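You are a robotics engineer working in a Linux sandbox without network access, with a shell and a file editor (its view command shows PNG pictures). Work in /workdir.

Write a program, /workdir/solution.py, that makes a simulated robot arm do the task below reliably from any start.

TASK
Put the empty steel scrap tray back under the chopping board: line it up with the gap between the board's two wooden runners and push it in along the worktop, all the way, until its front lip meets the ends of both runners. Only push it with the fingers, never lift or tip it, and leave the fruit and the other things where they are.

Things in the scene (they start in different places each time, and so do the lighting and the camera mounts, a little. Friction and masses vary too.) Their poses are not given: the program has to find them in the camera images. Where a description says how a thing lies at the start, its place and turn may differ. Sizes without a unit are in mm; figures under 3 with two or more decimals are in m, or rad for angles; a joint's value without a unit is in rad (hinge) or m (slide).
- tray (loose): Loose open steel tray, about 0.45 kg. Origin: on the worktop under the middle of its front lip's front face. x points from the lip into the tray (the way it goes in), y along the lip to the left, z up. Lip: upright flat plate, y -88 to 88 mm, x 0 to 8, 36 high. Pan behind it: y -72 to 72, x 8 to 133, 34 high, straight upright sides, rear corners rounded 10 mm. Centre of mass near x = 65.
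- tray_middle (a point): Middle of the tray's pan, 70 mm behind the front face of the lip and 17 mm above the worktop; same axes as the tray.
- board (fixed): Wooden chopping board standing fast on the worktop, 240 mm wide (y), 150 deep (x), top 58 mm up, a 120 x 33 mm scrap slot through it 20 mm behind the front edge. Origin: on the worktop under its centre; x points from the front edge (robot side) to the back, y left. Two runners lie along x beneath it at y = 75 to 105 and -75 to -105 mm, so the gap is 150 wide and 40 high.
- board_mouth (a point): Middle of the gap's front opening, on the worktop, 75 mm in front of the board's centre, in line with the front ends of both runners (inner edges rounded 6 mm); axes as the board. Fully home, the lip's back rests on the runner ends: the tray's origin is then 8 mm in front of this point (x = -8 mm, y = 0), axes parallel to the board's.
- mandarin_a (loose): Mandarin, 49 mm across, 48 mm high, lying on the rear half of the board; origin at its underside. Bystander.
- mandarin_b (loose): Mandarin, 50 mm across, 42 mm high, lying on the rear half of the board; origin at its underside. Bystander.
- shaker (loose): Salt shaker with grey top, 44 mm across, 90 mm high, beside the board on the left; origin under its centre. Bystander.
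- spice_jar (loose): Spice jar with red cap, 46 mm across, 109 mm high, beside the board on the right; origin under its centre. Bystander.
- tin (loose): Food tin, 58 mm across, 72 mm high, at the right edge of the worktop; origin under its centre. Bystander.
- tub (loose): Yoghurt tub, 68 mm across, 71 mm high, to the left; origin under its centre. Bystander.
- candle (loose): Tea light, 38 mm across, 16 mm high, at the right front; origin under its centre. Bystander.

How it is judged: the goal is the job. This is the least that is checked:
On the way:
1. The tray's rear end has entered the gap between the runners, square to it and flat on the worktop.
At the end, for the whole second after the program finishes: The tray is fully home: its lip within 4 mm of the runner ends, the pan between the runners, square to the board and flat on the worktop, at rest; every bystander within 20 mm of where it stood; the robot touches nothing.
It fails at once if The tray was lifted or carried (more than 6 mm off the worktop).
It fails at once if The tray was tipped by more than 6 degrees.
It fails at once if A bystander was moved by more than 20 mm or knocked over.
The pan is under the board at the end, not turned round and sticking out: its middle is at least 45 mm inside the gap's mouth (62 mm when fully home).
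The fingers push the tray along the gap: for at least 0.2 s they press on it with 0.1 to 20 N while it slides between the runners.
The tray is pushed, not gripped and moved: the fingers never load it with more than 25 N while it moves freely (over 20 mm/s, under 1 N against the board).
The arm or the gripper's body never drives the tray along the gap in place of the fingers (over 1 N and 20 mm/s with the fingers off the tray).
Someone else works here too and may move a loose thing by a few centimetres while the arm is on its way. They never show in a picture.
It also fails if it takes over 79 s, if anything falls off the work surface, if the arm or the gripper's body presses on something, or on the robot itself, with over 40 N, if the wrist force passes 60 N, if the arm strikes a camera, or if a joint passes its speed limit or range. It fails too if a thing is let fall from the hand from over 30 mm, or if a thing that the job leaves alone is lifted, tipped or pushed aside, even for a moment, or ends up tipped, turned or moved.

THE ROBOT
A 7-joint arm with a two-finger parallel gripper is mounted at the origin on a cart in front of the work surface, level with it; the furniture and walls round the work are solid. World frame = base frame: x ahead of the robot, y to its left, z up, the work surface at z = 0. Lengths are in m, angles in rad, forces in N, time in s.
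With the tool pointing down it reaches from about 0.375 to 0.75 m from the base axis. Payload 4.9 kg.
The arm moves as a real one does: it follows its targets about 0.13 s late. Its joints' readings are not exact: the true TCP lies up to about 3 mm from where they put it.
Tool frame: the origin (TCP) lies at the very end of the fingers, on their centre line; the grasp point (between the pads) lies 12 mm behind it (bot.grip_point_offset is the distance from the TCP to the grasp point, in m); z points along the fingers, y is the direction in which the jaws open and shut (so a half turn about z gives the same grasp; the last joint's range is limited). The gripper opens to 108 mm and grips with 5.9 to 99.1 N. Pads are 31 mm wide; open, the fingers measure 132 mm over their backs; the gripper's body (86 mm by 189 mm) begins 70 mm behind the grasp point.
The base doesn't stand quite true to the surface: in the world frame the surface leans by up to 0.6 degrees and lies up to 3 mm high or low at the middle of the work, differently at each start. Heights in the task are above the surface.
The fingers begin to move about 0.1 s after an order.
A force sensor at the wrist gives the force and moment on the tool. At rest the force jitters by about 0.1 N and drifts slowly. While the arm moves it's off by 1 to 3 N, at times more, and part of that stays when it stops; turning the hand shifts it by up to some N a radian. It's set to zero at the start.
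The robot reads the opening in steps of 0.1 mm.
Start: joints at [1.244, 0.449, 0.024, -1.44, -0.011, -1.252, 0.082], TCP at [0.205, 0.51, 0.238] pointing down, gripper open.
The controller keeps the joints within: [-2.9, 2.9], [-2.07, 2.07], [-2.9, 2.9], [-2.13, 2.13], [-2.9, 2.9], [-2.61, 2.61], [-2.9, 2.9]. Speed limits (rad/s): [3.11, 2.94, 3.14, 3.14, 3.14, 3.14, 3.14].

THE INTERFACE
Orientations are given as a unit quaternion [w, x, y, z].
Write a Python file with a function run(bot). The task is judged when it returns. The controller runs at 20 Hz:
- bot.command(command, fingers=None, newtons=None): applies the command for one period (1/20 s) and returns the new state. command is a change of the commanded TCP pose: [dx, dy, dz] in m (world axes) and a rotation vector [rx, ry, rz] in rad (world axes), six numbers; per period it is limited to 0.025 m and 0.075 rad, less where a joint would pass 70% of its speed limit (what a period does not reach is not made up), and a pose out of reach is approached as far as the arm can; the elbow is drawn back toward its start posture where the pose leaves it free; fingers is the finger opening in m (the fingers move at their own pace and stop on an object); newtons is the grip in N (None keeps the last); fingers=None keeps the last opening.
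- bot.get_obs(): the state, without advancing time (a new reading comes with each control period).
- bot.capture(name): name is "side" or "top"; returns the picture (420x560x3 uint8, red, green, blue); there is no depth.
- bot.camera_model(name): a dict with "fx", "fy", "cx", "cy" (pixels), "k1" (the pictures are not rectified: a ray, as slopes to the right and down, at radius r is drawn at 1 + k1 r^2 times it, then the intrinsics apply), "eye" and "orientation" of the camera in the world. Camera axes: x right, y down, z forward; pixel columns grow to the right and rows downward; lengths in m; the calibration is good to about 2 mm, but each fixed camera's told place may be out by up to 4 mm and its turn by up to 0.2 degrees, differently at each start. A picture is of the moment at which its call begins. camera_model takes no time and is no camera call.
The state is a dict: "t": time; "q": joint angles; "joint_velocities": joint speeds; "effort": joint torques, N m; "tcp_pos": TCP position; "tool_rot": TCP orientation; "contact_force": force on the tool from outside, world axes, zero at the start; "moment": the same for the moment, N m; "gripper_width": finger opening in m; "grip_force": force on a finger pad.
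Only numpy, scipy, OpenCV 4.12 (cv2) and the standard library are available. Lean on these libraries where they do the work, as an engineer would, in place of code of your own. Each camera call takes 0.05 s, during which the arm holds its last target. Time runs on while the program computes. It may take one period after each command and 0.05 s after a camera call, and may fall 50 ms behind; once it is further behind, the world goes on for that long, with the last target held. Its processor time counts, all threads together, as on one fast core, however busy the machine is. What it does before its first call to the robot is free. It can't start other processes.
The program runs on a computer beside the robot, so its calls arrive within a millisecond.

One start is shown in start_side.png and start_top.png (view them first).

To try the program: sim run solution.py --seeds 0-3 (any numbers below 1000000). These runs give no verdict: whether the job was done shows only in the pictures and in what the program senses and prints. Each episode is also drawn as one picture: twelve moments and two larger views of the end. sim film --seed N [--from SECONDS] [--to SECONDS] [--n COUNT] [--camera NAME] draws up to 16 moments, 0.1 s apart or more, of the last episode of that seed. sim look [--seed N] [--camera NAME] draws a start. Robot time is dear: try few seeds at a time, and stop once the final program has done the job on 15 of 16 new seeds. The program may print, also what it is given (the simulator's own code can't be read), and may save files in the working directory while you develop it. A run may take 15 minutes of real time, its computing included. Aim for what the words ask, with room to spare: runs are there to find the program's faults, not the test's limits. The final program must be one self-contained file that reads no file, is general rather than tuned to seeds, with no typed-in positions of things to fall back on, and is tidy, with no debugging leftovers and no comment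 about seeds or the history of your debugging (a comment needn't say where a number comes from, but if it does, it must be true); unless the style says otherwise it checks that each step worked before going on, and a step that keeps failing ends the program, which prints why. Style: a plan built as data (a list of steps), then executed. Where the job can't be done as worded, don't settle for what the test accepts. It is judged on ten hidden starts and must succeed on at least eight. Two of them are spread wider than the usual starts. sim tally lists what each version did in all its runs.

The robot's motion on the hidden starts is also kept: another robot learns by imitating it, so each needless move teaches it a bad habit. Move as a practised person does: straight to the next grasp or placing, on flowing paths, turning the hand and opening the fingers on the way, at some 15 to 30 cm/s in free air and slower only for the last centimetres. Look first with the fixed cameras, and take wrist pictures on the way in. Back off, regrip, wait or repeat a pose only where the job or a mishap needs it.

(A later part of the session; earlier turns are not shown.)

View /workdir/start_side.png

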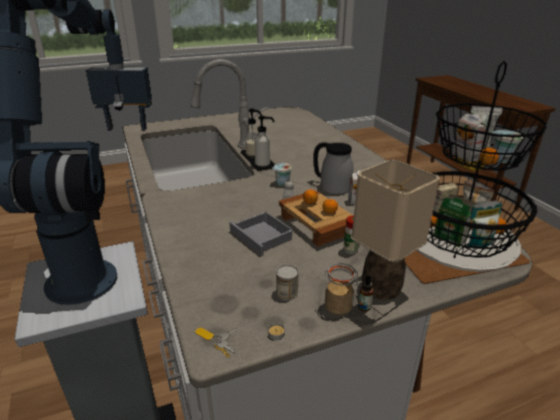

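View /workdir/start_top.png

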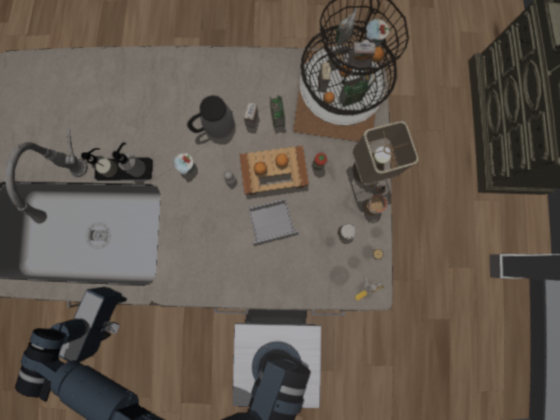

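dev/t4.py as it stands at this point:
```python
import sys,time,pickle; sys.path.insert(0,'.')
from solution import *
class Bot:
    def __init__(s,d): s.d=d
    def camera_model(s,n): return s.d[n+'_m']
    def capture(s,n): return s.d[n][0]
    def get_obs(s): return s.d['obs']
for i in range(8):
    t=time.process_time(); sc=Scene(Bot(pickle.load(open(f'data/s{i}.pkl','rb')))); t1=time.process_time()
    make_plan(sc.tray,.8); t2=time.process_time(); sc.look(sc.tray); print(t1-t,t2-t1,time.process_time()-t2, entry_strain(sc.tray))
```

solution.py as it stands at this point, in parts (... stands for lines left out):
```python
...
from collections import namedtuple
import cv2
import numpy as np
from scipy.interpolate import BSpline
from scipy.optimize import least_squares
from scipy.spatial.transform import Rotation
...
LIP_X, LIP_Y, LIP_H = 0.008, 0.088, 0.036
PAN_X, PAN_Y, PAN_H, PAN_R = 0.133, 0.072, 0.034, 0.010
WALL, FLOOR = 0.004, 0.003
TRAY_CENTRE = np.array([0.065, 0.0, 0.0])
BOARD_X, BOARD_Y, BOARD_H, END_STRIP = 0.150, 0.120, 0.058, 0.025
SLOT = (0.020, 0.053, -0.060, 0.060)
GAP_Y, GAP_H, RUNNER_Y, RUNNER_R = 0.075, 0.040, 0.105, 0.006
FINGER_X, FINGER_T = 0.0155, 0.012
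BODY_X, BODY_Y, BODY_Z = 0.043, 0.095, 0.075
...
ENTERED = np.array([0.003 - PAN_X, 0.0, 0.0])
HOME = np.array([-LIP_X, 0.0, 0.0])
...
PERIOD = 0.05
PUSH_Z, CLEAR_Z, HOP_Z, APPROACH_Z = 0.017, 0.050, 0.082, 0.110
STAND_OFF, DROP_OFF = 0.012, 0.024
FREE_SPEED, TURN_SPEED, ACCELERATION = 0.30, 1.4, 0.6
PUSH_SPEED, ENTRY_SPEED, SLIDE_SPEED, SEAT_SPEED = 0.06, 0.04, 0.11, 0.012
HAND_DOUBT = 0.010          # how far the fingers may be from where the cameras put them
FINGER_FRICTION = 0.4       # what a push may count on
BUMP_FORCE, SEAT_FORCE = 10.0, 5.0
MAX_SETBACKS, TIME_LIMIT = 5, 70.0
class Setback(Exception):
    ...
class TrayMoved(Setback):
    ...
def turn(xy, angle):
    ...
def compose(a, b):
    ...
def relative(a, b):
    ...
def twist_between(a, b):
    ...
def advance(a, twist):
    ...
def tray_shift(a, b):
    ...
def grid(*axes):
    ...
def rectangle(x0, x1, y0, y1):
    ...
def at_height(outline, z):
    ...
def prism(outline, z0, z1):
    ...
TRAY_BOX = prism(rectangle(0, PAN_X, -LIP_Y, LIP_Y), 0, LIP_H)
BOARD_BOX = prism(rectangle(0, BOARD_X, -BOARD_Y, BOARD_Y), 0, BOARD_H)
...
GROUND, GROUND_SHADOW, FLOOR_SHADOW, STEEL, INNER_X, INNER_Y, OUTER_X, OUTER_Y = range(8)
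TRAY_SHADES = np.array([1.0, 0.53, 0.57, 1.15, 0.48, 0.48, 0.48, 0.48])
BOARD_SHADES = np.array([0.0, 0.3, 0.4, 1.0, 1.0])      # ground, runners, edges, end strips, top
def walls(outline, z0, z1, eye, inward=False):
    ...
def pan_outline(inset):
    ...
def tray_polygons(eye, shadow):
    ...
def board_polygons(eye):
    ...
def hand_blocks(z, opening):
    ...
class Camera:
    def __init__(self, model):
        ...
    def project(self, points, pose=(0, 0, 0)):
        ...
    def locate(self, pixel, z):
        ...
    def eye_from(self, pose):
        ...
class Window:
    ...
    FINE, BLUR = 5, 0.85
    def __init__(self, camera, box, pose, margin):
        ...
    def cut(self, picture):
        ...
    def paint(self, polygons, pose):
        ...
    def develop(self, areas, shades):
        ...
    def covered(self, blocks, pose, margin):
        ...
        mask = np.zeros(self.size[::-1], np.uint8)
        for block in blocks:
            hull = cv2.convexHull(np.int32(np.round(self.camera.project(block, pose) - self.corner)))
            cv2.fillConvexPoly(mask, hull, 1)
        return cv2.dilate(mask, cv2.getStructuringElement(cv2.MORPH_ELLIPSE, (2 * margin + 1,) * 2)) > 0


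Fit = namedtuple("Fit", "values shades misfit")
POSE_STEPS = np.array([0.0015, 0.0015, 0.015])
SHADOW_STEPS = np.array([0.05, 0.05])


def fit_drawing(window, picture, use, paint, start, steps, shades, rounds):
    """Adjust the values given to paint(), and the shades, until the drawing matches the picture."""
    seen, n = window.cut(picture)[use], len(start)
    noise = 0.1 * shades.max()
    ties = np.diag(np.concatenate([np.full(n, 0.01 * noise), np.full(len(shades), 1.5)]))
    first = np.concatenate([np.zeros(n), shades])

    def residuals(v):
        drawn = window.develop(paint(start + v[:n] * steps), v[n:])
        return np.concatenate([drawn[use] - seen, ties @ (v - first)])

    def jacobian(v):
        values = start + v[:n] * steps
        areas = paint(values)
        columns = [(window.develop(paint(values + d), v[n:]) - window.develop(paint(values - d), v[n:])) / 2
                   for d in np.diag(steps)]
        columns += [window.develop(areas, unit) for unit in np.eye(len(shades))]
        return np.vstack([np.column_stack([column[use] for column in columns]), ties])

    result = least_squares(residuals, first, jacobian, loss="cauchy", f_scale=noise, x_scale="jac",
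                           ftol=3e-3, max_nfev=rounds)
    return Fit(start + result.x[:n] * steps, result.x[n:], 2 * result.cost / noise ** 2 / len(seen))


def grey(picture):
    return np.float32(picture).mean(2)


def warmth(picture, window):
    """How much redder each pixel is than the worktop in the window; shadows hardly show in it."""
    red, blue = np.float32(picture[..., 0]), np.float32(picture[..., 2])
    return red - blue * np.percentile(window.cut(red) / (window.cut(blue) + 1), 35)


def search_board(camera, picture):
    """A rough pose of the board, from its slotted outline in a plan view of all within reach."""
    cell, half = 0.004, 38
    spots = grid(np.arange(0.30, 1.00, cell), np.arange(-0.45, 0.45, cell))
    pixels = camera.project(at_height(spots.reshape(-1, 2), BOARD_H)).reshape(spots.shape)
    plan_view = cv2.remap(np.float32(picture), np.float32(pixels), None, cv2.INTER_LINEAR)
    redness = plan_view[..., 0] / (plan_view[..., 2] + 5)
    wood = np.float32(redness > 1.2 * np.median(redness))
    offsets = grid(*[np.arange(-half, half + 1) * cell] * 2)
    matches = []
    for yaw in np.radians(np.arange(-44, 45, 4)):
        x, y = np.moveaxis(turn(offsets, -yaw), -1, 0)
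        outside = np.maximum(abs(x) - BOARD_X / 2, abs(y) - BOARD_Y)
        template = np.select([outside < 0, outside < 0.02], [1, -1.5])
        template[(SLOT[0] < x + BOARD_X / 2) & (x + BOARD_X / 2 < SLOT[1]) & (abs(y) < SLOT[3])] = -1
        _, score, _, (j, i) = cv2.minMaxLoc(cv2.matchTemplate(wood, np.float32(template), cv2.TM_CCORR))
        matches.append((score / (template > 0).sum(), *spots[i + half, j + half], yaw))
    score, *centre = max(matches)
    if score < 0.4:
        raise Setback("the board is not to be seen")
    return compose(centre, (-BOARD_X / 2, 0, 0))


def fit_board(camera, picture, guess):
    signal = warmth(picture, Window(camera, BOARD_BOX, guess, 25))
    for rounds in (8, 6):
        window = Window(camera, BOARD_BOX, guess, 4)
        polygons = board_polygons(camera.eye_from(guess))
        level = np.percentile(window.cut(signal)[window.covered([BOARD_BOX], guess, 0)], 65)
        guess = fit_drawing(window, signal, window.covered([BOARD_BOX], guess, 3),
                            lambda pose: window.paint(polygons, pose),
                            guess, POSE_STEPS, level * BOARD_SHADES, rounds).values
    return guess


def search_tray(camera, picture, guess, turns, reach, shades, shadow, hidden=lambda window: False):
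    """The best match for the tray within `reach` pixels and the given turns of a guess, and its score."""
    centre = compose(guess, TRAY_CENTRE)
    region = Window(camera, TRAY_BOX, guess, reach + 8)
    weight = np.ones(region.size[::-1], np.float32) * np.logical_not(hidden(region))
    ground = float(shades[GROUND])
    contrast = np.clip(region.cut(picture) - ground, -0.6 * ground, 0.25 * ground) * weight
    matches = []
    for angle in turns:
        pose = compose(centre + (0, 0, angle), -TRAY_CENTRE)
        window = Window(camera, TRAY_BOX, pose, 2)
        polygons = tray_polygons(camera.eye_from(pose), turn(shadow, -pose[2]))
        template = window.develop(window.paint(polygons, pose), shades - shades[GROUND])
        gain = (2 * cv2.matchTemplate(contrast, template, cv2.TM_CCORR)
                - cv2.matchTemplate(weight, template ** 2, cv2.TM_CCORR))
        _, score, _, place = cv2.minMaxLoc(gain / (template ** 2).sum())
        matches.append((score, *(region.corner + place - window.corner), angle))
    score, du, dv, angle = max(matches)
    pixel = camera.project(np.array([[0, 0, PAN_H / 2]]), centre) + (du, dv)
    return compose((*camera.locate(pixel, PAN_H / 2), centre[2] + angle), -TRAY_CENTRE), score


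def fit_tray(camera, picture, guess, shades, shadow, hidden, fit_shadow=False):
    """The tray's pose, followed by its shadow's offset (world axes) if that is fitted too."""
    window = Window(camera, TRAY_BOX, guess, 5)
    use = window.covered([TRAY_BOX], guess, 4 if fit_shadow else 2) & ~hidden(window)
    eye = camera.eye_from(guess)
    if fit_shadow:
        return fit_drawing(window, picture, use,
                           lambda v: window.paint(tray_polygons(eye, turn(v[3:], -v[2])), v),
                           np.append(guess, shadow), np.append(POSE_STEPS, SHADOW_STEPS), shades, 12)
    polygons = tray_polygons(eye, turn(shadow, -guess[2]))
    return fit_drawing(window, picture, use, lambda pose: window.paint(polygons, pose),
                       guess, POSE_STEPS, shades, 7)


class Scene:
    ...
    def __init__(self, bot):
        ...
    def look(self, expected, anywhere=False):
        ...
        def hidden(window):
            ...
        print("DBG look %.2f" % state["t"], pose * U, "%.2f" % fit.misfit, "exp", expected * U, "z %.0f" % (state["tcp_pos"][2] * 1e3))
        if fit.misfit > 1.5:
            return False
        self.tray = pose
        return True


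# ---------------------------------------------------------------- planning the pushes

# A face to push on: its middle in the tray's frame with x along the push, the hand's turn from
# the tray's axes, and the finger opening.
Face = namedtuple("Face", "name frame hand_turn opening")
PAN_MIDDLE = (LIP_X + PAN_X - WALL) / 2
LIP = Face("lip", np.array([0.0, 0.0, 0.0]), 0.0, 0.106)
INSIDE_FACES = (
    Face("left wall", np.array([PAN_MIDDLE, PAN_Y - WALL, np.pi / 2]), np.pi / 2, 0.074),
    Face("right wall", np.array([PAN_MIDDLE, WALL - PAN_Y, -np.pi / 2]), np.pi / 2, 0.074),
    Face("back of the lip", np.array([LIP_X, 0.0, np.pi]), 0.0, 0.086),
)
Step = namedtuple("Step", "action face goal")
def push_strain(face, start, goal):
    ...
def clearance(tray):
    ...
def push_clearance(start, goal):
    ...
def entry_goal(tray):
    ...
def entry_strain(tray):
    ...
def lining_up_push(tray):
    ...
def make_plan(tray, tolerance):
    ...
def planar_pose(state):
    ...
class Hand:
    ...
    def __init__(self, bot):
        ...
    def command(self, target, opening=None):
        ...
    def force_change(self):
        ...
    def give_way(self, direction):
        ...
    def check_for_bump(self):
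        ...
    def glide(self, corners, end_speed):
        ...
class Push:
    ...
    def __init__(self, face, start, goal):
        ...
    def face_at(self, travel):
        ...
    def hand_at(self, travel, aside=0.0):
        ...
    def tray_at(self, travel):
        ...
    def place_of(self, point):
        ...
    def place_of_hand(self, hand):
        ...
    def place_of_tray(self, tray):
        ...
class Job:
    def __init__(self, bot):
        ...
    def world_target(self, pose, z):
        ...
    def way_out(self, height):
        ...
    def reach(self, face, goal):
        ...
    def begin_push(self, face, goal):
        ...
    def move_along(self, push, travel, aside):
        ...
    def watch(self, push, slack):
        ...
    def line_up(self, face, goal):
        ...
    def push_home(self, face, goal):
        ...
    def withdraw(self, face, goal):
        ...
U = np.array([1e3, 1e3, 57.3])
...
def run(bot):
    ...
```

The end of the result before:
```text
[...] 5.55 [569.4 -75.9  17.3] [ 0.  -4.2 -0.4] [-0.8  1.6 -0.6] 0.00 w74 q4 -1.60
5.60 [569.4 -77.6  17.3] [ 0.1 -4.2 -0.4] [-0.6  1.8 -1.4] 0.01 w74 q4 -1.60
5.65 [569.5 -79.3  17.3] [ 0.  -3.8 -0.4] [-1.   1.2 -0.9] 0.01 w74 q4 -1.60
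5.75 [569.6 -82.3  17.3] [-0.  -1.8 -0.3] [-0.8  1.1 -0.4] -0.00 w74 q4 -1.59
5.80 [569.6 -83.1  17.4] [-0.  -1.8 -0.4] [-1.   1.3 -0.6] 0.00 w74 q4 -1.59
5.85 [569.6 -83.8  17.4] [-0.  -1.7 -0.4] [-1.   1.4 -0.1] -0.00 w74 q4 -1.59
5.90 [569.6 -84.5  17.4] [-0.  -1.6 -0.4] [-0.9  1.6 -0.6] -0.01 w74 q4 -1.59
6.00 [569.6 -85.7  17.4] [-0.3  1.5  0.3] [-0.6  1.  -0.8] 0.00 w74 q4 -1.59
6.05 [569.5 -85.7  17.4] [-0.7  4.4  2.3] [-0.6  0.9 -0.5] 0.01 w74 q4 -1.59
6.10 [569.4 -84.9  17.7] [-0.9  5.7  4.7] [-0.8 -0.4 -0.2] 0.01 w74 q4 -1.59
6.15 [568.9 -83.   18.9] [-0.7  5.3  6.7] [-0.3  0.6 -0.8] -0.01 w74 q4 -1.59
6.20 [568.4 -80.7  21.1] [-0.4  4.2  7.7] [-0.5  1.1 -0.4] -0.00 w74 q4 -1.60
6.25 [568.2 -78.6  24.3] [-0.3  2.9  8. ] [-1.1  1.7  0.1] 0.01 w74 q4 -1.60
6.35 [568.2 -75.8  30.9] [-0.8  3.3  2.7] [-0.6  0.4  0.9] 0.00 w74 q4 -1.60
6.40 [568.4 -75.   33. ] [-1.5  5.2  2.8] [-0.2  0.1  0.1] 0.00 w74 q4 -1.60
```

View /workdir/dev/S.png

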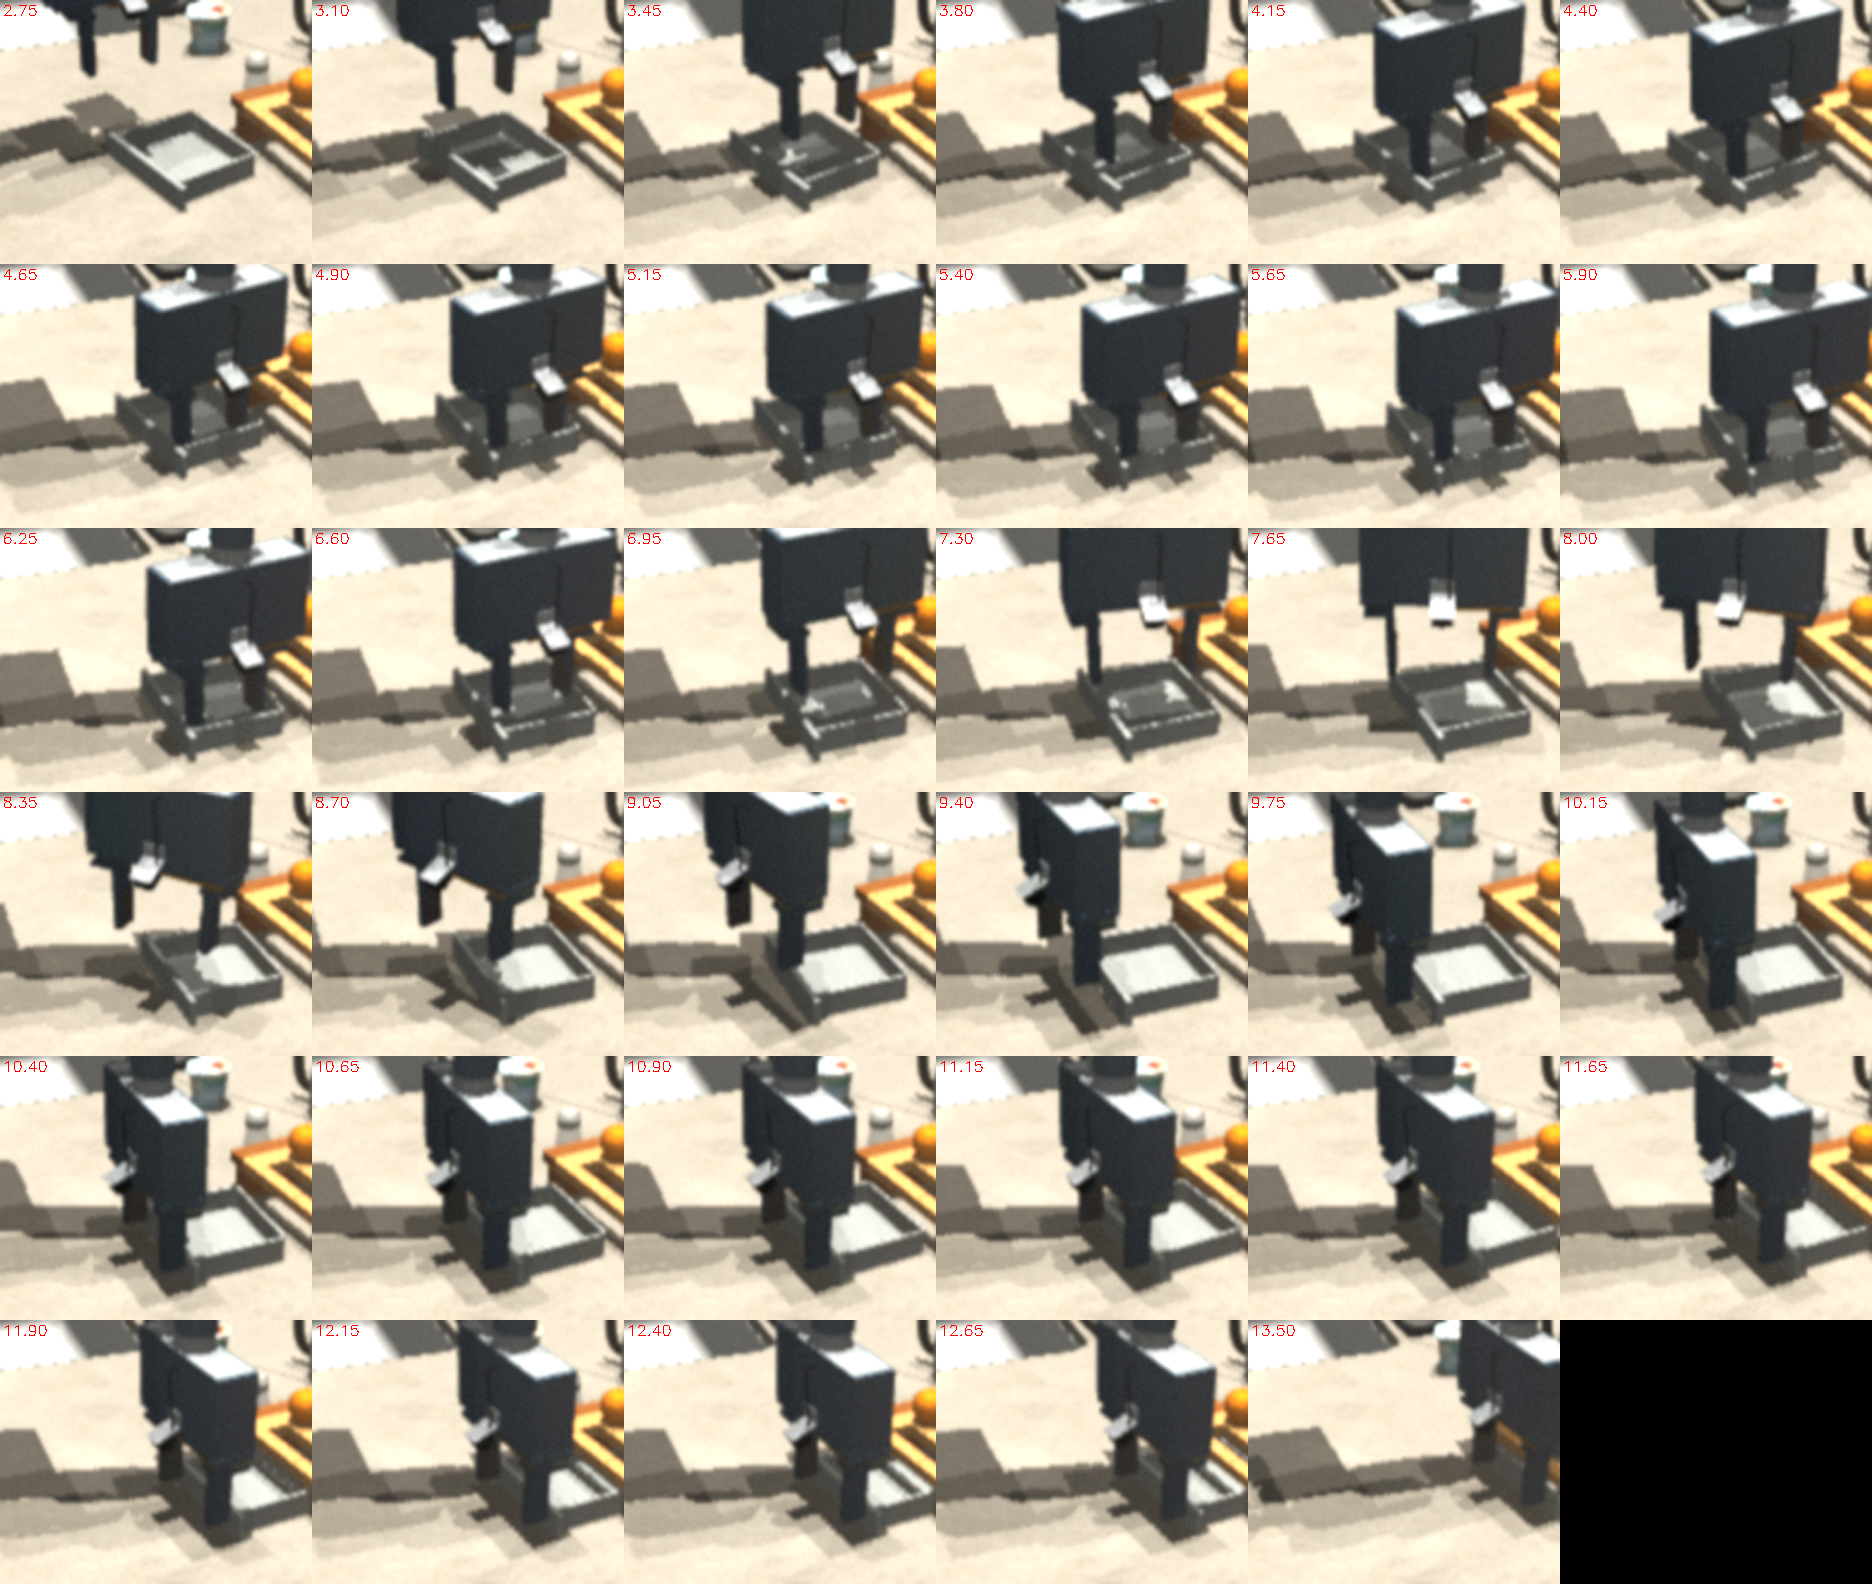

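```bash
cd /workdir; cat > dev/t5.py <<'E'
import sys,pickle; sys.path.insert(0,'.')
from solution import *
m,log,pics=pickle.load(open('data/run7.pkl','rb')); cam=Camera(m['side']); L=[]
for n,o,p in pics:
    if n=='side' and any(abs(o['t']-t)<.02 for t in(4.15,4.65,5.15,5.9,6.6,7.65)):
        print(o['t'],planar_pose(o)*U, Rotation.from_quat(np.roll(o['tool_rot'],-1)).as_matrix()[:,2])
        q=(255*(p[190:260,235:320]/255.)**.6*1.3).clip(0,255).astype(np.uint8)
        c=cv2.resize(q,None,fx=7.5,fy=7.5,interpolation=cv2.INTER_CUBIC)
        for b in hand_blocks(o['tcp_pos'][2],o['gripper_width'])[:2]:
            for px in cam.project(b,planar_pose(o)): cv2.circle(c,np.int32((px-(235,190)+.5)*7.5),2,(255,0,0),-1)
        L.append(c)
cv2.imwrite('dev/S.png',np.vstack([np.hstack(L[:3]),np.hstack(L[3:])])[...,::-1])
E
python3 dev/t5.py; sim film --seed 7 --from 4.0 --to 6.4 --n 6 --camera side
```

View /workdir/dev/S.png

```text
4.15 [561.66 -11.4  105.31] [-0. -0. -1.]
4.65 [566.85 -31.8  104.9 ] [ 0. -0. -1.]
5.15 [568.67 -56.13 102.29] [-0.  0. -1.]
5.9 [569.57 -84.49  99.34] [-0. -0. -1.]
6.6 [565.96 -66.54  99.21] [-0. -0. -1.]
7.65 [533.54 -57.34  69.62] [-0. -0. -1.]
picture: /workdir/pics/part_0_7.png
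```

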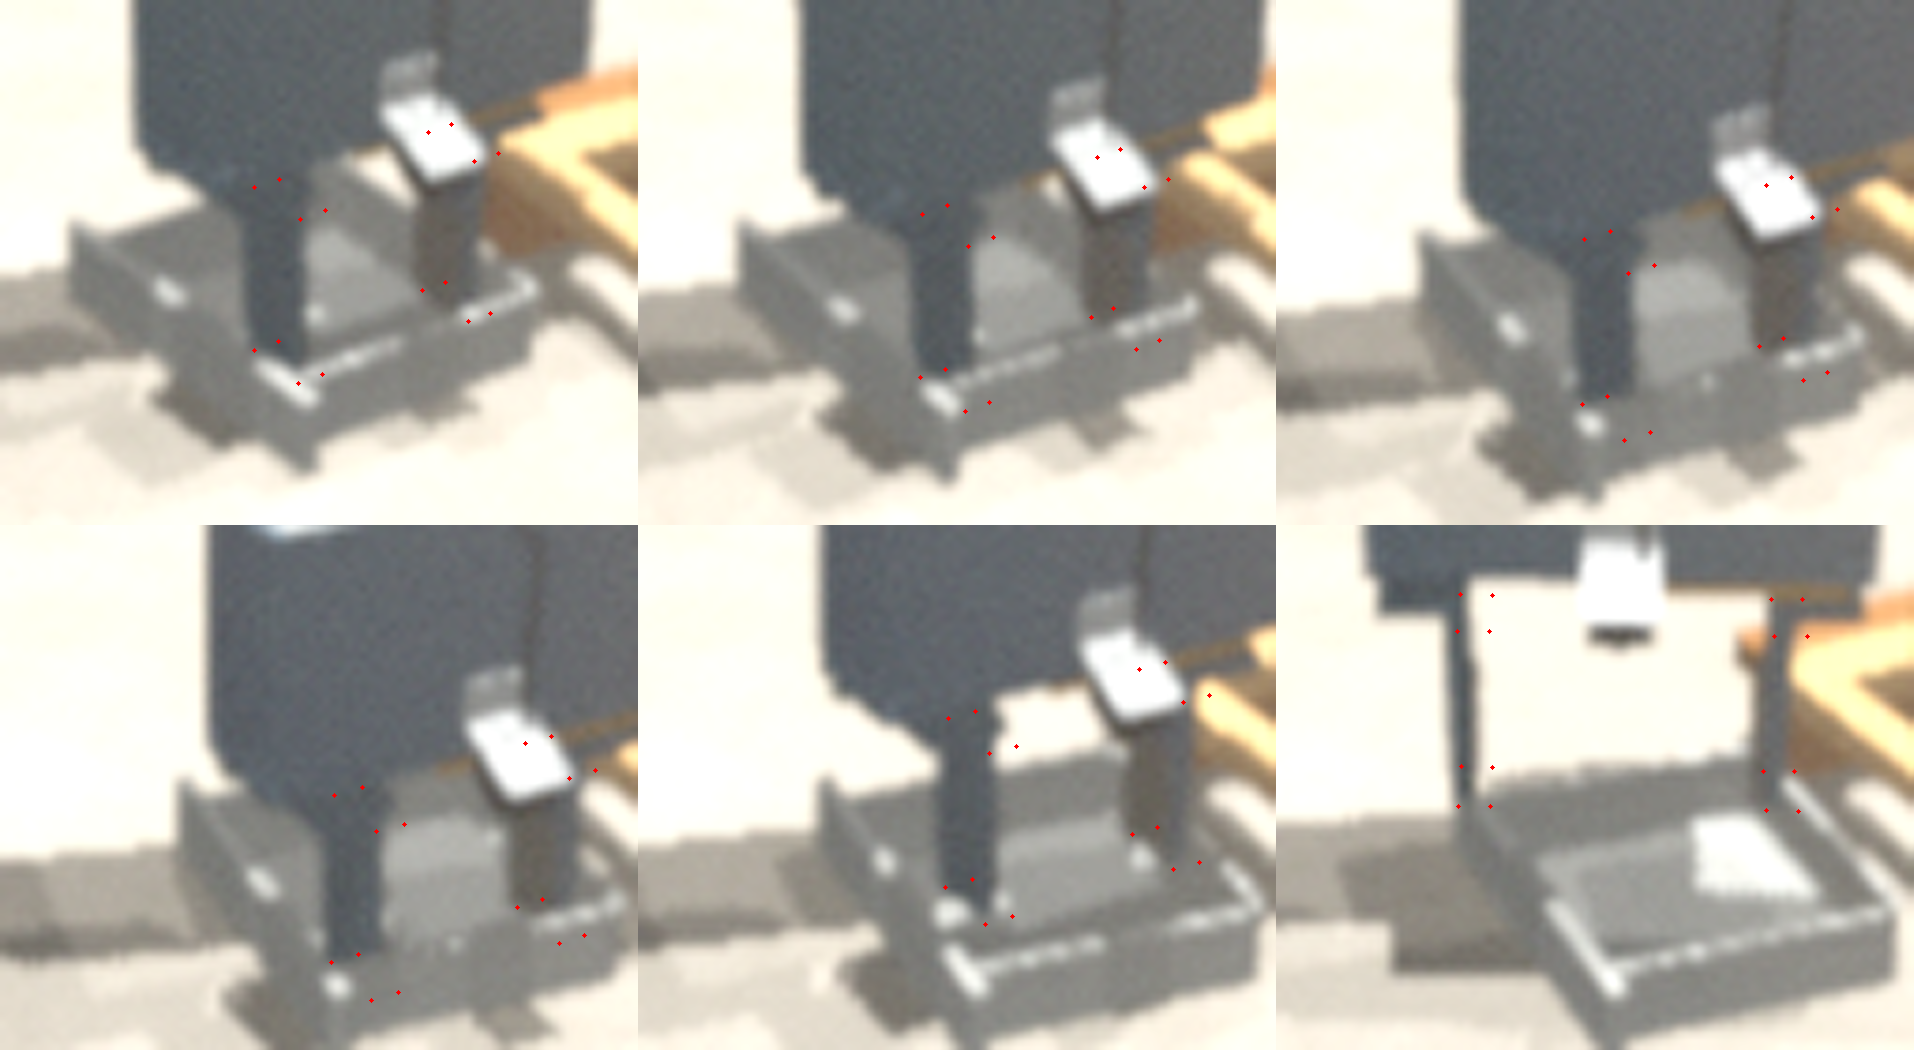

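```bash
cd /workdir; cp solution.py dev/v1.py; python3 - <<'E'
s=open('solution.py').read()
a=s.index('Fit = namedtuple'); b=s.index('# ---------------------------------------------------------------- planning')
new='''Fit = namedtuple("Fit", "values shades misfit")
POSE_STEPS = np.array([0.0015, 0.0015, 0.015])      # about half a pixel
SHADOW_STEPS = np.array([0.05, 0.05])
SHADE_TIE = 1.5


def differences(function, values, steps):
    return [(function(values + d) - function(values - d)) / 2 for d in np.diag(steps)]


def solve(residuals, jacobian, first, noise, rounds):
    """Least squares that disregard outliers; returns the solution and its mean misfit."""
    result = least_squares(residuals, first, jacobian, loss="cauchy", f_scale=noise, x_scale="jac",
                           ftol=1e-3, max_nfev=rounds)
    return result.x, 2 * result.cost / noise ** 2 / len(result.fun)


def fit_drawing(window, picture, use, paint, start, steps, shades):
    """Adjust the values given to paint(), and the shades, until the drawing matches the picture."""
    seen, n = window.cut(picture)[use], len(start)
    ties = np.diag(np.r_[np.full(n, 0.1), np.full(len(shades), SHADE_TIE)])
    first = np.r_[np.zeros(n), shades]

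    def residuals(v):
        drawn = window.develop(paint(start + v[:n] * steps), v[n:])
        return np.r_[drawn[use] - seen, ties @ (v - first)]

    def jacobian(v):
        values = start + v[:n] * steps
        areas = paint(values)
        columns = differences(lambda tried: window.develop(paint(tried), v[n:]), values, steps)
        columns += [window.develop(areas, unit) for unit in np.eye(len(shades))]
        return np.vstack([np.column_stack([column[use] for column in columns]), ties])

    v, misfit = solve(residuals, jacobian, first, 0.1 * shades.max(), 12)
    return Fit(start + v[:n] * steps, v[n:], misfit)


def grey(picture):
    return np.float32(picture).mean(2)


def warmth(picture, window):
    """How much redder each pixel is than the worktop in the window; shadows hardly show in it."""
    red, blue = np.float32(picture[..., 0]), np.float32(picture[..., 2])
    return red - blue * np.percentile(window.cut(red) / (window.cut(blue) + 1), 35)

'''
sb=s[s.index('def search_board'):s.index('def fit_board')]
st=s[s.index('def search_tray'):s.index('def fit_tray')]
new+='\n'+sb+'''def fit_board(camera, picture, guess):
    signal = warmth(picture, Window(camera, BOARD_BOX, guess, 25))
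    for _ in range(2):
        window = Window(camera, BOARD_BOX, guess, 4)
        polygons = board_polygons(camera.eye_from(guess))
        level = np.percentile(window.cut(signal)[window.covered([BOARD_BOX], guess, 0)], 65)
        guess = fit_drawing(window, signal, window.covered([BOARD_BOX], guess, 3),
                            lambda pose: window.paint(polygons, pose),
                            guess, POSE_STEPS, level * BOARD_SHADES).values
    return guess


'''+st+'''def fit_tray(camera, picture, guess, shadow, hidden):
    """The tray's pose followed by its shadow's offset (world axes), and its shades."""
    window = Window(camera, TRAY_BOX, guess, 8)
    use = window.covered([TRAY_BOX], guess, 4) & ~hidden(window)
    ground = np.median(window.cut(picture)[~window.covered([TRAY_BOX], guess, 2) & ~hidden(window)])
    eye = camera.eye_from(guess)
    return fit_drawing(window, picture, use, lambda v: window.paint(tray_polygons(eye, turn(v[3:], -v[2])), v),
                       np.r_[guess, shadow], np.r_[POSE_STEPS, SHADOW_STEPS], ground * TRAY_SHADES)


PURE, SIG, NOISE, WG, MARG = 0.9, 2.0, 0.08, 0.25, 3
def track_tray(camera, picture, guess, shades, shadow, hidden):
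    """The tray's pose when its shades are known but the arm may be casting shadows over it."""
    window = Window(camera, TRAY_BOX, guess, 6)
    seen, visible = window.cut(picture), ~hidden(window)
    use = window.covered([TRAY_BOX], guess, MARG) & visible
    polygons = tray_polygons(camera.eye_from(guess), turn(shadow, -guess[2]))
    is_level = np.arange(len(shades)) < INNER_X

    def light(drawn, sample, lowest, highest):
        """How bright the picture is against the drawing, spread outward from the sampled pixels."""
        near = [cv2.GaussianBlur(layer * (sample & visible), (0, 0), SIG) + 0.3 for layer in (seen, drawn)]
        return np.clip(near[0] / near[1], lowest, highest)

    def residuals(v):
        areas = window.paint(polygons, guess + v * POSE_STEPS)
        share, level, upright = (window.develop(areas, table)
                                 for table in (is_level, shades * is_level, shades * ~is_level))
        drawn = (level * light(level + upright, share > PURE, 0.35, 1.1)
                 + upright * light(level + upright, share < 1 - PURE, 1 - WG, 1 + WG))
        return (drawn - seen)[use]

    v, misfit = solve(residuals, lambda v: np.column_stack(differences(residuals, v, np.ones(3))),
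                      np.zeros(3), NOISE * shades.max(), 7)
    return Fit(guess + v * POSE_STEPS, shades, misfit)


class Scene:
    """Where the board stands (world) and where the tray lies (board's frame)."""

    def __init__(self, bot):
        self.bot = bot
        top, self.side = Camera(bot.camera_model("top")), Camera(bot.camera_model("side"))
        from_top, from_side = bot.capture("top"), bot.capture("side")
        board_top = fit_board(top, from_top, search_board(top, from_top))
        self.board_side = fit_board(self.side, from_side, board_top)
        self.board = board_top + SIDE_SHARE * (self.board_side - board_top)

        # A camera's mounting error drops out of what it says of the tray relative to the board.
        by_side = self.measure_from_side(grey(from_side))
        fits = [fit_tray(top, grey(from_top), compose(board_top, by_side), shadow,
                         lambda window: window.covered([BOARD_BOX], board_top, 1))
                for shadow in (self.shadow, (0.1, 0.1), (-0.1, -0.1))]
        by_top = relative(board_top, min(fits, key=lambda fit: fit.misfit).values[:3])
        self.tray = (by_side + by_top) / 2 if tray_shift(by_side, by_top) < 0.007 else by_side
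        self.correction = self.tray - by_side
        print("DBG board", self.board * U, (self.board_side - board_top) * U, "side", by_side * U, "top", by_top * U, self.shadow)

    def behind_board(self, window):
        return window.covered([BOARD_BOX], self.board_side, 1)

    def measure_from_side(self, picture):
        """Find the tray in front of the board, and learn how it looks."""
        guess = compose(self.board_side, (-PAN_X - 0.05, 0, 0))
        shades = TRAY_SHADES * np.median(Window(self.side, TRAY_BOX, guess, 15).cut(picture))
        for turns, reach in ((np.arange(-48, 49, 8), 40), (np.arange(-8, 9, 2), 5)):
            guess, score = search_tray(self.side, picture, guess, np.radians(turns), reach,
                                       shades, np.zeros(2), self.behind_board)
        if score < 0.3:
            raise Setback("the tray is not to be seen")
        fit = fit_tray(self.side, picture, guess, np.zeros(2), self.behind_board)
        self.shades, self.shadow = fit.shades, fit.values[3:]
        fit = track_tray(self.side, picture, fit.values[:3], self.shades, self.shadow, self.behind_board)
        return relative(self.board_side, fit.values)

    def look(self, expected):
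        """The tray's pose, sought within some centimetres of the expected one; None if it is not made out."""
        state = self.bot.get_obs()
        picture = grey(self.bot.capture("side"))
        hand = planar_pose(state) + self.board_side - self.board
        blocks = hand_blocks(state["tcp_pos"][2], state["gripper_width"])

        def hidden(window):
            return window.covered(blocks, hand, 3) | self.behind_board(window)

        guess = compose(self.board_side, expected - self.correction)
        fit = track_tray(self.side, picture, guess, self.shades, self.shadow, hidden)
        if fit.misfit > GOOD_MISFIT:
            guess, _ = search_tray(self.side, picture, guess, np.radians(np.arange(-24, 25, 6)), 20,
                                   self.shades, self.shadow, hidden)
            fit = min(fit, track_tray(self.side, picture, guess, self.shades, self.shadow, hidden),
                      key=lambda fit: fit.misfit)
        pose = relative(self.board_side, fit.values) + self.correction
        self.dbg = fit.misfit
        print("DBG look %.2f" % state["t"], pose * U, "%.2f" % fit.misfit, "exp", expected * U, "z %.0f" % (state["tcp_pos"][2] * 1e3))
        return pose if fit.misfit < WORST_MISFIT else None


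SIDE_SHARE = np.array([0.5, 0.2, 0.3])
GOOD_MISFIT, WORST_MISFIT = 9, 9

'''
open('solution.py','w').write(s[:a]+new+s[b:])
E
cat > dev/t6.py <<'E'
import sys,time,pickle,io,contextlib; sys.path.insert(0,'.')
import solution as S
from solution import *
class Bot:
    def __init__(s,k): s.m,s.log,s.pics=pickle.load(open(f'data/run{k}.pkl','rb')); s.i=0
    def camera_model(s,n): return s.m[n]
    def capture(s,n):
        assert s.pics[s.i][0]==n; s.i+=1; return s.pics[s.i-1][2]
    def get_obs(s): return s.pics[s.i][1]
def quiet(f,*a):
    with contextlib.redirect_stdout(io.StringIO()): return f(*a)
if __name__=='__main__':
  rng=np.random.default_rng(0)
  for k,tp,th,te,mid in((4,4.1,4.8,9.1,(-167.1,2.5,-2.4)),(7,4.2,5.85,10.2,(-161.2,9.3,-7.2))):
    b=Bot(k); sc=Scene(b)
    for i,(n,o,p) in enumerate(b.pics):
        t=o['t']
        if n!='side' or t<2.2 or tp<t<th or t>te: continue
        tr=sc.tray if t<=tp else np.array(mid)/U
        R=[];t0=time.process_time()
        for j in range(5):
            b.i=i; R.append((quiet(sc.look,tr+rng.normal(size=3)*[.003,.004,.02])-tr)*U)
        print('%.2f'%t,np.median(R,0),np.std(R,0),'%.2f'%sc.dbg,'%.3f'%((time.process_time()-t0)/5))
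E
OPENBLAS_NUM_THREADS=1 python3 dev/t6.py
```

```text
DBG board [685.05  30.12  -9.66] [ 4.42 -0.62  0.32] side [-167.64  -17.82   -9.4 ] top [-166.22  -19.18   -9.78] [-0.03  0.05]
2.28 [ 0.14 -0.88  0.27] [3.59 2.05 0.84] 0.43 0.056
2.63 [ 1.23 -1.18 -0.15] [2.28 2.47 0.52] 0.23 0.055
2.98 [ 1.62 -0.69  0.41] [2.95 2.66 0.64] 0.44 0.043
3.33 [-0.94  1.56  0.49] [3.25 3.88 0.95] 0.48 0.050
3.68 [-1.34  0.19  0.77] [3.93 3.33 0.89] 0.49 0.045
4.08 [-1.86 -1.47  0.67] [2.88 4.15 1.02] 0.49 0.047
4.83 [-0.85  0.24  0.98] [1.58 3.63 1.08] 0.32 0.055
5.18 [ 0.3  -0.34  0.73] [3.28 2.52 0.75] 0.58 0.058
5.53 [-1.91  1.02 -0.03] [2.64 3.07 0.57] 0.50 0.056
5.88 [0.63 0.71 0.38] [3.46 3.45 1.28] 0.33 0.048
6.23 [-1.53 -0.05 -0.97] [2.72 1.02 1.35] 0.37 0.034
6.58 [ 1.84  0.34 -0.26] [1.86 4.1  1.12] 0.51 0.057
6.93 [-0.64 -1.75  0.26] [1.71 3.92 0.64] 0.36 0.047
7.28 [-1.41 -1.92  0.19] [3.04 2.92 0.82] 0.35 0.037
7.63 [ 0.41 -0.31 -0.9 ] [3.84 4.09 0.95] 0.29 0.026
7.98 [-2.89 -3.99 -0.77] [2.88 6.11 1.22] 0.59 0.041
8.33 [-0.79  0.81  0.22] [2.58 4.88 0.52] 0.29 0.063
8.78 [-0.56 -2.67 -0.72] [1.68 5.51 0.41] 0.31 0.053
9.03 [ 0.1  -2.12 -0.92] [4.06 2.93 1.12] 0.33 0.048
DBG board [661.7  -23.17   8.58] [-4.16  2.19 -0.63] side [-169.98   54.33    7.07] top [-169.13   53.1     6.75] [0.07 0.15]
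2.40 [-1.92  2.25 -0.33] [1.95 3.55 0.97] 0.31 0.032
2.75 [ 1.23 -1.05  0.06] [5.48 2.47 0.59] 0.42 0.045
3.10 [-1.11 -0.46  0.35] [1.96 2.5  0.34] 0.36 0.051
3.45 [ 0.89 -2.46  0.28] [3.07 2.91 0.7 ] 0.37 0.048
3.80 [ 4.4  -0.19 -0.41] [3.8  1.89 0.96] 0.44 0.031
4.15 [ 0.37  1.47 -0.61] [2.37 4.18 0.81] 0.35 0.048
5.90 [-1.84 -1.93  0.14] [1.7  3.45 0.77] 0.33 0.063
6.25 [ 1.33 -1.44  0.05] [2.43 3.65 1.11] 0.42 0.075
6.60 [ 2.31  0.63 -0.18] [2.25 2.78 1.56] 0.40 0.041
6.95 [-2.73  3.78 -0.18] [2.36 3.14 0.9 ] 0.33 0.045
7.30 [3.17 2.25 0.86] [1.55 3.97 1.01] 0.33 0.034
7.65 [-0.04  1.7  -0.1 ] [2.04 3.7  1.23] 0.48 0.044
8.00 [-0.74 -1.38 -0.14] [1.24 6.86 1.52] 0.58 0.036
8.35 [ 0.38 -2.35  0.16] [1.25 3.82 1.03] 0.26 0.040
8.70 [ 1.32  1.19 -0.01] [3.12 3.21 0.87] 0.24 0.045
9.05 [-0.41  1.36 -0.87] [2.78 3.13 0.91] 0.22 0.031
9.40 [ 1.1  -0.78  0.26] [1.33 4.08 1.45] 0.40 0.051
9.75 [ 0.56  1.66 -0.72] [0.69 0.98 1.22] 0.17 0.038
10.15 [ 0.53  0.44 -0.55] [1.43 2.12 1.49] 0.35 0.042
```

```bash
cd /workdir; sed -i 's/x_scale="jac",$/x_scale=scale,/; s/def solve(residuals, jacobian, first, noise, rounds)/def solve(residuals, jacobian, first, scale, noise, rounds)/; s/jacobian, first, 0.1 \* shades.max(), 12/jacobian, first, "jac", 0.1 * shades.max(), 12/; s/np.zeros(3), NOISE/np.zeros(3), 2.0, NOISE/' solution.py; OPENBLAS_NUM_THREADS=1 python3 dev/t6.py
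```

```text
DBG board [685.05  30.12  -9.66] [ 4.42 -0.62  0.32] side [-167.79  -17.84   -9.46] top [-166.26  -18.93   -9.71] [-0.03  0.05]
2.28 [-0.03  0.17 -0.03] [0.13 0.08 0.02] 0.11 0.075
2.63 [-0.08  0.16  0.03] [0.06 0.08 0.04] 0.20 0.075
2.98 [-0.02 -0.1  -0.01] [0.11 0.22 0.16] 0.28 0.063
3.33 [ 2.19  0.92 -1.65] [0.32 0.31 0.24] 0.31 0.078
3.68 [ 1.73  0.13 -1.18] [0.72 0.33 0.46] 0.33 0.080
4.08 [ 0.63  0.14 -0.46] [0.27 0.31 0.02] 0.31 0.068
4.83 [-0.41 -2.91 -0.28] [0.18 0.46 0.14] 0.28 0.067
5.18 [-0.68 -2.01  0.26] [0.12 0.1  0.09] 0.30 0.068
5.53 [-0.47 -2.01  0.15] [0.18 0.07 0.13] 0.31 0.052
5.88 [ 0.1  -0.98 -0.29] [0.3  0.37 0.24] 0.29 0.044
6.23 [-0.68 -2.08  0.21] [0.08 0.12 0.14] 0.29 0.043
6.58 [-0.69 -2.2   0.28] [0.15 0.43 0.23] 0.24 0.038
6.93 [-0.87 -2.49  0.41] [0.05 0.1  0.11] 0.22 0.041
7.28 [-0.79 -2.03  0.42] [0.11 0.53 0.26] 0.19 0.041
7.63 [-0.83 -2.13  0.4 ] [0.1  0.23 0.18] 0.14 0.045
7.98 [-0.81 -1.85  0.31] [0.06 0.14 0.06] 0.10 0.044
8.33 [-0.77 -1.79  0.21] [0.05 0.08 0.04] 0.10 0.044
8.78 [-0.84 -1.71  0.16] [0.1  0.11 0.05] 0.11 0.039
9.03 [-0.94 -2.    0.25] [0.12 0.1  0.1 ] 0.10 0.047
DBG board [661.7  -23.17   8.58] [-4.16  2.19 -0.63] side [-169.98   54.33    7.07] top [-169.13   53.1     6.75] [0.07 0.15]
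2.40 [ 0.06 -0.49  0.2 ] [0.16 0.35 0.15] 0.15 0.048
2.75 [ 0.12 -0.08  0.41] [0.2  0.43 0.33] 0.18 0.049
3.10 [0.69 0.17 0.09] [0.21 0.59 0.3 ] 0.32 0.042
3.45 [ 2.16  2.56 -0.59] [0.25 0.27 0.16] 0.33 0.049
3.80 [0.92 0.22 0.1 ] [0.63 0.51 0.43] 0.36 0.045
4.15 [ 1.15  0.6  -0.32] [0.26 0.31 0.11] 0.32 0.049
5.90 [0.97 0.16 0.73] [0.88 0.8  0.31] 0.26 0.047
6.25 [ 2.31 -0.02  0.09] [0.14 0.13 0.06] 0.28 0.044
6.60 [ 1.26 -0.92  0.13] [0.25 0.38 0.17] 0.31 0.046
6.95 [ 2.6   0.7  -0.21] [0.37 0.5  0.24] 0.31 0.052
7.30 [1.92 0.24 0.02] [0.17 0.26 0.08] 0.28 0.046
7.65 [ 1.14 -0.6   0.43] [0.13 0.1  0.1 ] 0.29 0.052
8.00 [ 1.02 -0.66  0.27] [0.11 0.14 0.05] 0.25 0.047
8.35 [ 1.19 -0.42  0.39] [0.14 0.12 0.07] 0.24 0.045
8.70 [ 0.98 -0.43  0.22] [0.1  0.29 0.13] 0.21 0.051
9.05 [ 0.99 -1.44  0.47] [0.21 0.35 0.19] 0.13 0.048
9.40 [ 0.51 -1.33  0.56] [0.22 0.22 0.19] 0.09 0.057
9.75 [ 0.65 -1.16  0.26] [0.31 0.66 0.38] 0.09 0.050
10.15 [ 0.97 -1.42  0.41] [0.19 0.3  0.13] 0.11 0.049
```

```bash
cd /workdir; python3 - <<'E'
s=open('solution.py').read()
a=s.index('def search_tray'); b=s.index('def fit_tray')
s=s[:a]+'''def edge_directions(picture):
    """The direction of the brightness gradient, fading where that is faint."""
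    logs = np.log(picture + 5)
    gradient = np.dstack([cv2.Sobel(logs, -1, 1, 0), cv2.Sobel(logs, -1, 0, 1)]) / 8
    return gradient / np.sqrt((gradient ** 2).sum(2, keepdims=True) + EPS ** 2)

EPS=0.04
def search_tray(camera, picture, guess, turns, reach, shades, shadow, hidden):
    """The best match of the tray's edges within `reach` pixels and the given turns of a guess, and its score."""
    centre = compose(guess, TRAY_CENTRE)
    region = Window(camera, TRAY_BOX, guess, reach + 8)
    edges = edge_directions(region.cut(picture)) * ~hidden(region)[..., None]
    matches = []
    for angle in turns:
        pose = compose(centre + (0, 0, angle), -TRAY_CENTRE)
        window = Window(camera, TRAY_BOX, pose, 2)
        polygons = tray_polygons(camera.eye_from(pose), turn(shadow, -pose[2]))
        template = edge_directions(window.develop(window.paint(polygons, pose), shades))
        _, score, _, place = cv2.minMaxLoc(cv2.matchTemplate(edges, template, cv2.TM_CCORR))
        matches.append((score / (template ** 2).sum(), *(region.corner + place - window.corner), angle))
    score, du, dv, angle = max(matches)
    pixel = camera.project(np.array([[0, 0, PAN_H / 2]]), centre) + (du, dv)
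    return compose((*camera.locate(pixel, PAN_H / 2), centre[2] + angle), -TRAY_CENTRE), score


'''+s[b:]
a=s.index('        guess = compose(self.board_side, expected - self.correction)'); b=s.index('        pose = relative(self.board_side, fit.values) + self.correction')
s=s[:a]+'''        guesses = [compose(self.board_side, expected - self.correction)]
        found, score = search_tray(self.side, picture, guesses[0], np.radians(np.arange(-25, 26, 5)), 20,
                                   self.shades, self.shadow, hidden)
        self.dbg2 = (relative(self.board_side, found) + self.correction, score)
        if tray_shift(found, guesses[0]) > 0.012:
            guesses.append(found)
        else:
            guesses = [(found + guesses[0]) / 2]
        fit = min((track_tray(self.side, picture, guess, self.shades, self.shadow, hidden) for guess in guesses),
                  key=lambda fit: fit.misfit)
'''+s[b:]
s=s.replace('''    v, misfit = solve(residuals, lambda v: np.column_stack(differences(residuals, v, np.ones(3))),
                      np.zeros(3), 2.0, NOISE * shades.max(), 7)''','''    v, misfit = solve(residuals, lambda v: np.column_stack(differences(residuals, v, np.ones(3))),
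                      np.zeros(3), 2.0, NOISE * shades.max(), 5)''')
open('solution.py','w').write(s)
s=open('dev/t6.py').read()
s=s.replace("rng.normal(size=3)*[.003,.004,.02])-tr)*U)","rng.uniform(-1,1,size=3)*[.04,.04,.25]*(j>0))-tr)*U); Q.append(tray_shift(sc.dbg2[0],tr)*1e3)").replace("R=[];","R=[];Q=[];").replace("np.std(R,0)","np.abs(R-np.median(R,0)).max(0),np.round(Q),'%.2f'%sc.dbg2[1]")
open('dev/t6.py','w').write(s)
E
OPENBLAS_NUM_THREADS=1 python3 dev/t6.py;OPENBLAS_NUM_THREADS=1 python3 dev/t4.py | grep -v look
```

```text
DBG board [685.05  30.12  -9.66] [ 4.42 -0.62  0.32] side [-167.46  -16.95   -9.66] top [-166.38  -19.58   -9.28] [-0.08 -0.03]
2.28 [-0.   -0.16 -0.02] [0.18 0.55 0.72] [0. 4. 5. 4. 7.] 0.84 0.11 0.253
2.63 [-0.12 -0.27  0.07] [0.19 0.36 0.17] [0. 4. 3. 5. 4.] 0.78 0.20 0.222
2.98 [0.16 0.08 0.05] [0.77 1.78 0.89] [0. 3. 9. 3. 7.] 0.68 0.29 0.174
3.33 [ 0.07 -0.2  -0.06] [3.02 1.91 2.05] [ 0. 13.  6. 11.  8.] 0.54 0.33 0.180
3.68 [ 1.27  0.19 -0.96] [2.12 1.41 1.49] [ 3.  5.  6. 10.  7.] 0.47 0.33 0.177
4.08 [ 0.32 -0.06 -0.32] [1.64 0.71 1.11] [0. 9. 4. 7. 7.] 0.49 0.34 0.169
4.83 [-0.29 -3.   -0.1 ] [0.3  1.33 0.34] [ 6. 13. 13.  9.  9.] 0.54 0.28 0.164
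5.18 [-0.76 -2.08  0.43] [0.36 0.75 0.27] [ 6. 10.  8. 10. 10.] 0.54 0.29 0.172
5.53 [-0.35 -1.58  0.28] [1.12 0.98 1.07] [0. 6. 4. 4. 6.] 0.62 0.30 0.155
5.88 [ 0.04 -0.85 -0.23] [0.31 0.19 0.37] [0. 7. 2. 6. 5.] 0.69 0.29 0.166
6.23 [-0.71 -1.96  0.19] [0.19 0.63 0.29] [6. 5. 6. 4. 7.] 0.62 0.29 0.170
6.58 [-0.77 -2.35  0.41] [0.3  0.29 0.18] [ 6.  5. 12.  2.  6.] 0.65 0.26 0.167
6.93 [-0.76 -2.65  0.47] [0.13 0.38 0.12] [0. 4. 7. 6. 7.] 0.76 0.21 0.167
7.28 [-0.49 -1.88  0.25] [0.48 0.56 0.4 ] [0. 4. 4. 4. 8.] 0.73 0.17 0.161
7.63 [-0.59 -2.3   0.38] [0.17 0.28 0.19] [0. 8. 7. 3. 2.] 0.69 0.14 0.177
7.98 [-0.79 -2.52  0.59] [0.17 0.59 0.33] [0. 7. 6. 6. 7.] 0.82 0.10 0.185
8.33 [-0.83 -2.07  0.38] [0.3  0.2  0.11] [ 0.  7.  9.  4. 11.] 0.74 0.11 0.170
8.78 [-0.74 -1.93  0.26] [0.2  0.29 0.2 ] [0. 5. 6. 3. 1.] 0.61 0.11 0.198
9.03 [-0.79 -1.76  0.09] [0.15 0.4  0.17] [ 0.  8.  6.  7. 10.] 0.58 0.11 0.180
DBG board [661.7  -23.17   8.58] [-4.16  2.19 -0.63] side [-169.98   54.33    7.07] top [-169.13   53.1     6.75] [0.07 0.15]
2.40 [-0.02 -0.47  0.25] [0.5  0.57 0.34] [0. 5. 6. 3. 4.] 0.90 0.15 0.284
2.75 [0.06 0.06 0.21] [0.26 0.82 0.35] [0. 3. 4. 6. 5.] 0.86 0.19 0.284
3.10 [0.46 0.11 0.01] [0.45 1.13 0.86] [0. 6. 6. 4. 3.] 0.71 0.30 0.274
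3.45 [ 1.95  2.03 -0.28] [1.96 1.75 0.83] [ 0.  3. 10.  5.  7.] 0.54 0.34 0.269
3.80 [0.04 0.03 0.05] [0.98 2.32 1.43] [0. 6. 2. 5. 8.] 0.45 0.37 0.187
4.15 [ 1.22  0.57 -0.34] [0.74 0.47 0.76] [6. 3. 4. 5. 8.] 0.35 0.32 0.198
5.90 [1.33 0.39 0.54] [2.53 4.98 9.66] [178. 192.   3.   6.   3.] 0.25 0.25 0.195
6.25 [ 2.19 -0.15  0.14] [28.95 18.19  2.23] [178.   9. 181.   5. 178.] 0.33 0.59 0.201
6.60 [ 0.87 -1.29  0.22] [0.72 1.05 0.41] [ 6. 10. 13.  7.  6.] 0.39 0.30 0.195
6.95 [ 2.69  0.95 -0.2 ] [0.71 0.76 0.45] [3. 6. 4. 5. 8.] 0.48 0.31 0.191
7.30 [2.08 0.05 0.03] [0.17 0.41 0.23] [3. 3. 2. 7. 3.] 0.57 0.28 0.191
7.65 [ 1.27 -0.59  0.5 ] [0.28 0.38 0.31] [3. 7. 4. 8. 6.] 0.58 0.28 0.185
8.00 [ 1.05 -0.66  0.31] [0.39 0.51 0.1 ] [0. 5. 4. 3. 6.] 0.61 0.27 0.184
8.35 [ 1.2  -0.58  0.39] [0.74 0.62 0.46] [0. 2. 4. 4. 4.] 0.62 0.25 0.204
8.70 [ 1.17 -0.73  0.3 ] [0.23 0.52 0.22] [ 0. 10.  9.  4.  9.] 0.59 0.20 0.200
9.05 [ 0.95 -1.34  0.43] [0.49 0.54 0.38] [0. 6. 1. 4. 8.] 0.57 0.13 0.191
9.40 [ 0.59 -1.18  0.32] [0.12 0.23 0.23] [0. 4. 7. 8. 7.] 0.58 0.10 0.195
9.75 [ 0.66 -1.38  0.4 ] [0.39 0.39 0.27] [0. 4. 5. 7. 3.] 0.52 0.09 0.195
10.15 [ 0.93 -1.43  0.5 ] [0.19 0.35 0.19] [0. 5. 3. 4. 4.] 0.45 0.11 0.185
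DBG board [697.68  37.73  -4.25] [-4.06  1.09  0.17] side [-168.44  -23.77   10.74] top [-167.37  -25.71   11.36] [ 0.05 -0.19]
0.8920170679999999 0.000795113000000125 0.15515415999999993 0.5199285422772412
DBG board [618.81 173.41  10.36] [  6.06 -15.31   0.21] side [-173.08   -4.84   -3.04] top [-171.88   -6.85   -2.73] [-0.11  0.04]
0.8763351630000003 0.0007362579999998786 0.13644401200000011 0.6010979926988387
DBG board [644.08 -32.63  -9.51] [-0.47  5.76  0.28] side [-168.55   35.18  -12.97] top [-167.41   35.78  -12.65] [-0.02 -0.47]
DBG lineup right wall [-168.69   16.85   -9.61] 0.47901046851504125 0.2681829437853505
0.9132431609999996 0.014535871000000089 0.12720640700000008 0.9744721098049467
DBG board [651.87  11.42   1.87] [-1.88 -6.42  0.06] side [-175.87  -10.85   -9.72] top [-176.13  -14.19   -9.25] [0.07 0.11]
DBG lineup left wall [-176.76    7.03   -3.56] 0.2750255332407252 0.08396606851862802
0.8190397809999999 0.015039934999999893 0.14410410099999993 1.511272584082979
DBG board [685.13  30.1   -9.64] [ 4.57 -0.72  0.4 ] side [-167.89  -17.34   -9.38] top [-166.41  -19.39   -9.85] [-0.01  0.13]
DBG lineup left wall [-168.05    1.36   -1.2 ] 0.4802358840894764 0.048490057529951024
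0.8962146610000001 0.01398189900000002 0.12601346000000024 2.295419077881415
DBG board [689.13  93.15  -5.09] [3.09 5.33 0.2 ] side [-180.43  -20.14  -12.75] top [-175.65  -18.77  -12.91] [0.05 0.01]
DBG lineup left wall [-184.66    0.     -0.  ] 0.564253931242215 0.0
0.9052407770000004 0.01714683199999989 0.12474568100000027 2.170067196739759
DBG board [635.98 127.15  -2.84] [ 5.85  7.28 -0.12] side [-162.65   23.29   -5.3 ] top [-159.11   21.28   -4.65] [0.14 0.05]
DBG lineup right wall [-161.11    1.41   -1.24] 0.517444859487161 0.05894985314145334
0.7874099070000007 0.013346044999999584 0.1307015190000005 1.2083019584138084
DBG board [661.89 -23.14   8.6 ] [-3.78  2.33 -0.58] side [-170.39   54.38    7.05] top [-169.11   53.75    6.78] [0.06 0.1 ]
DBG lineup right wall [-170.22    0.      0.  ] 0.15047115204907957 0.0
0.8890411819999997 0.01354413199999982 0.1516201800000001 4.418023805872368
```

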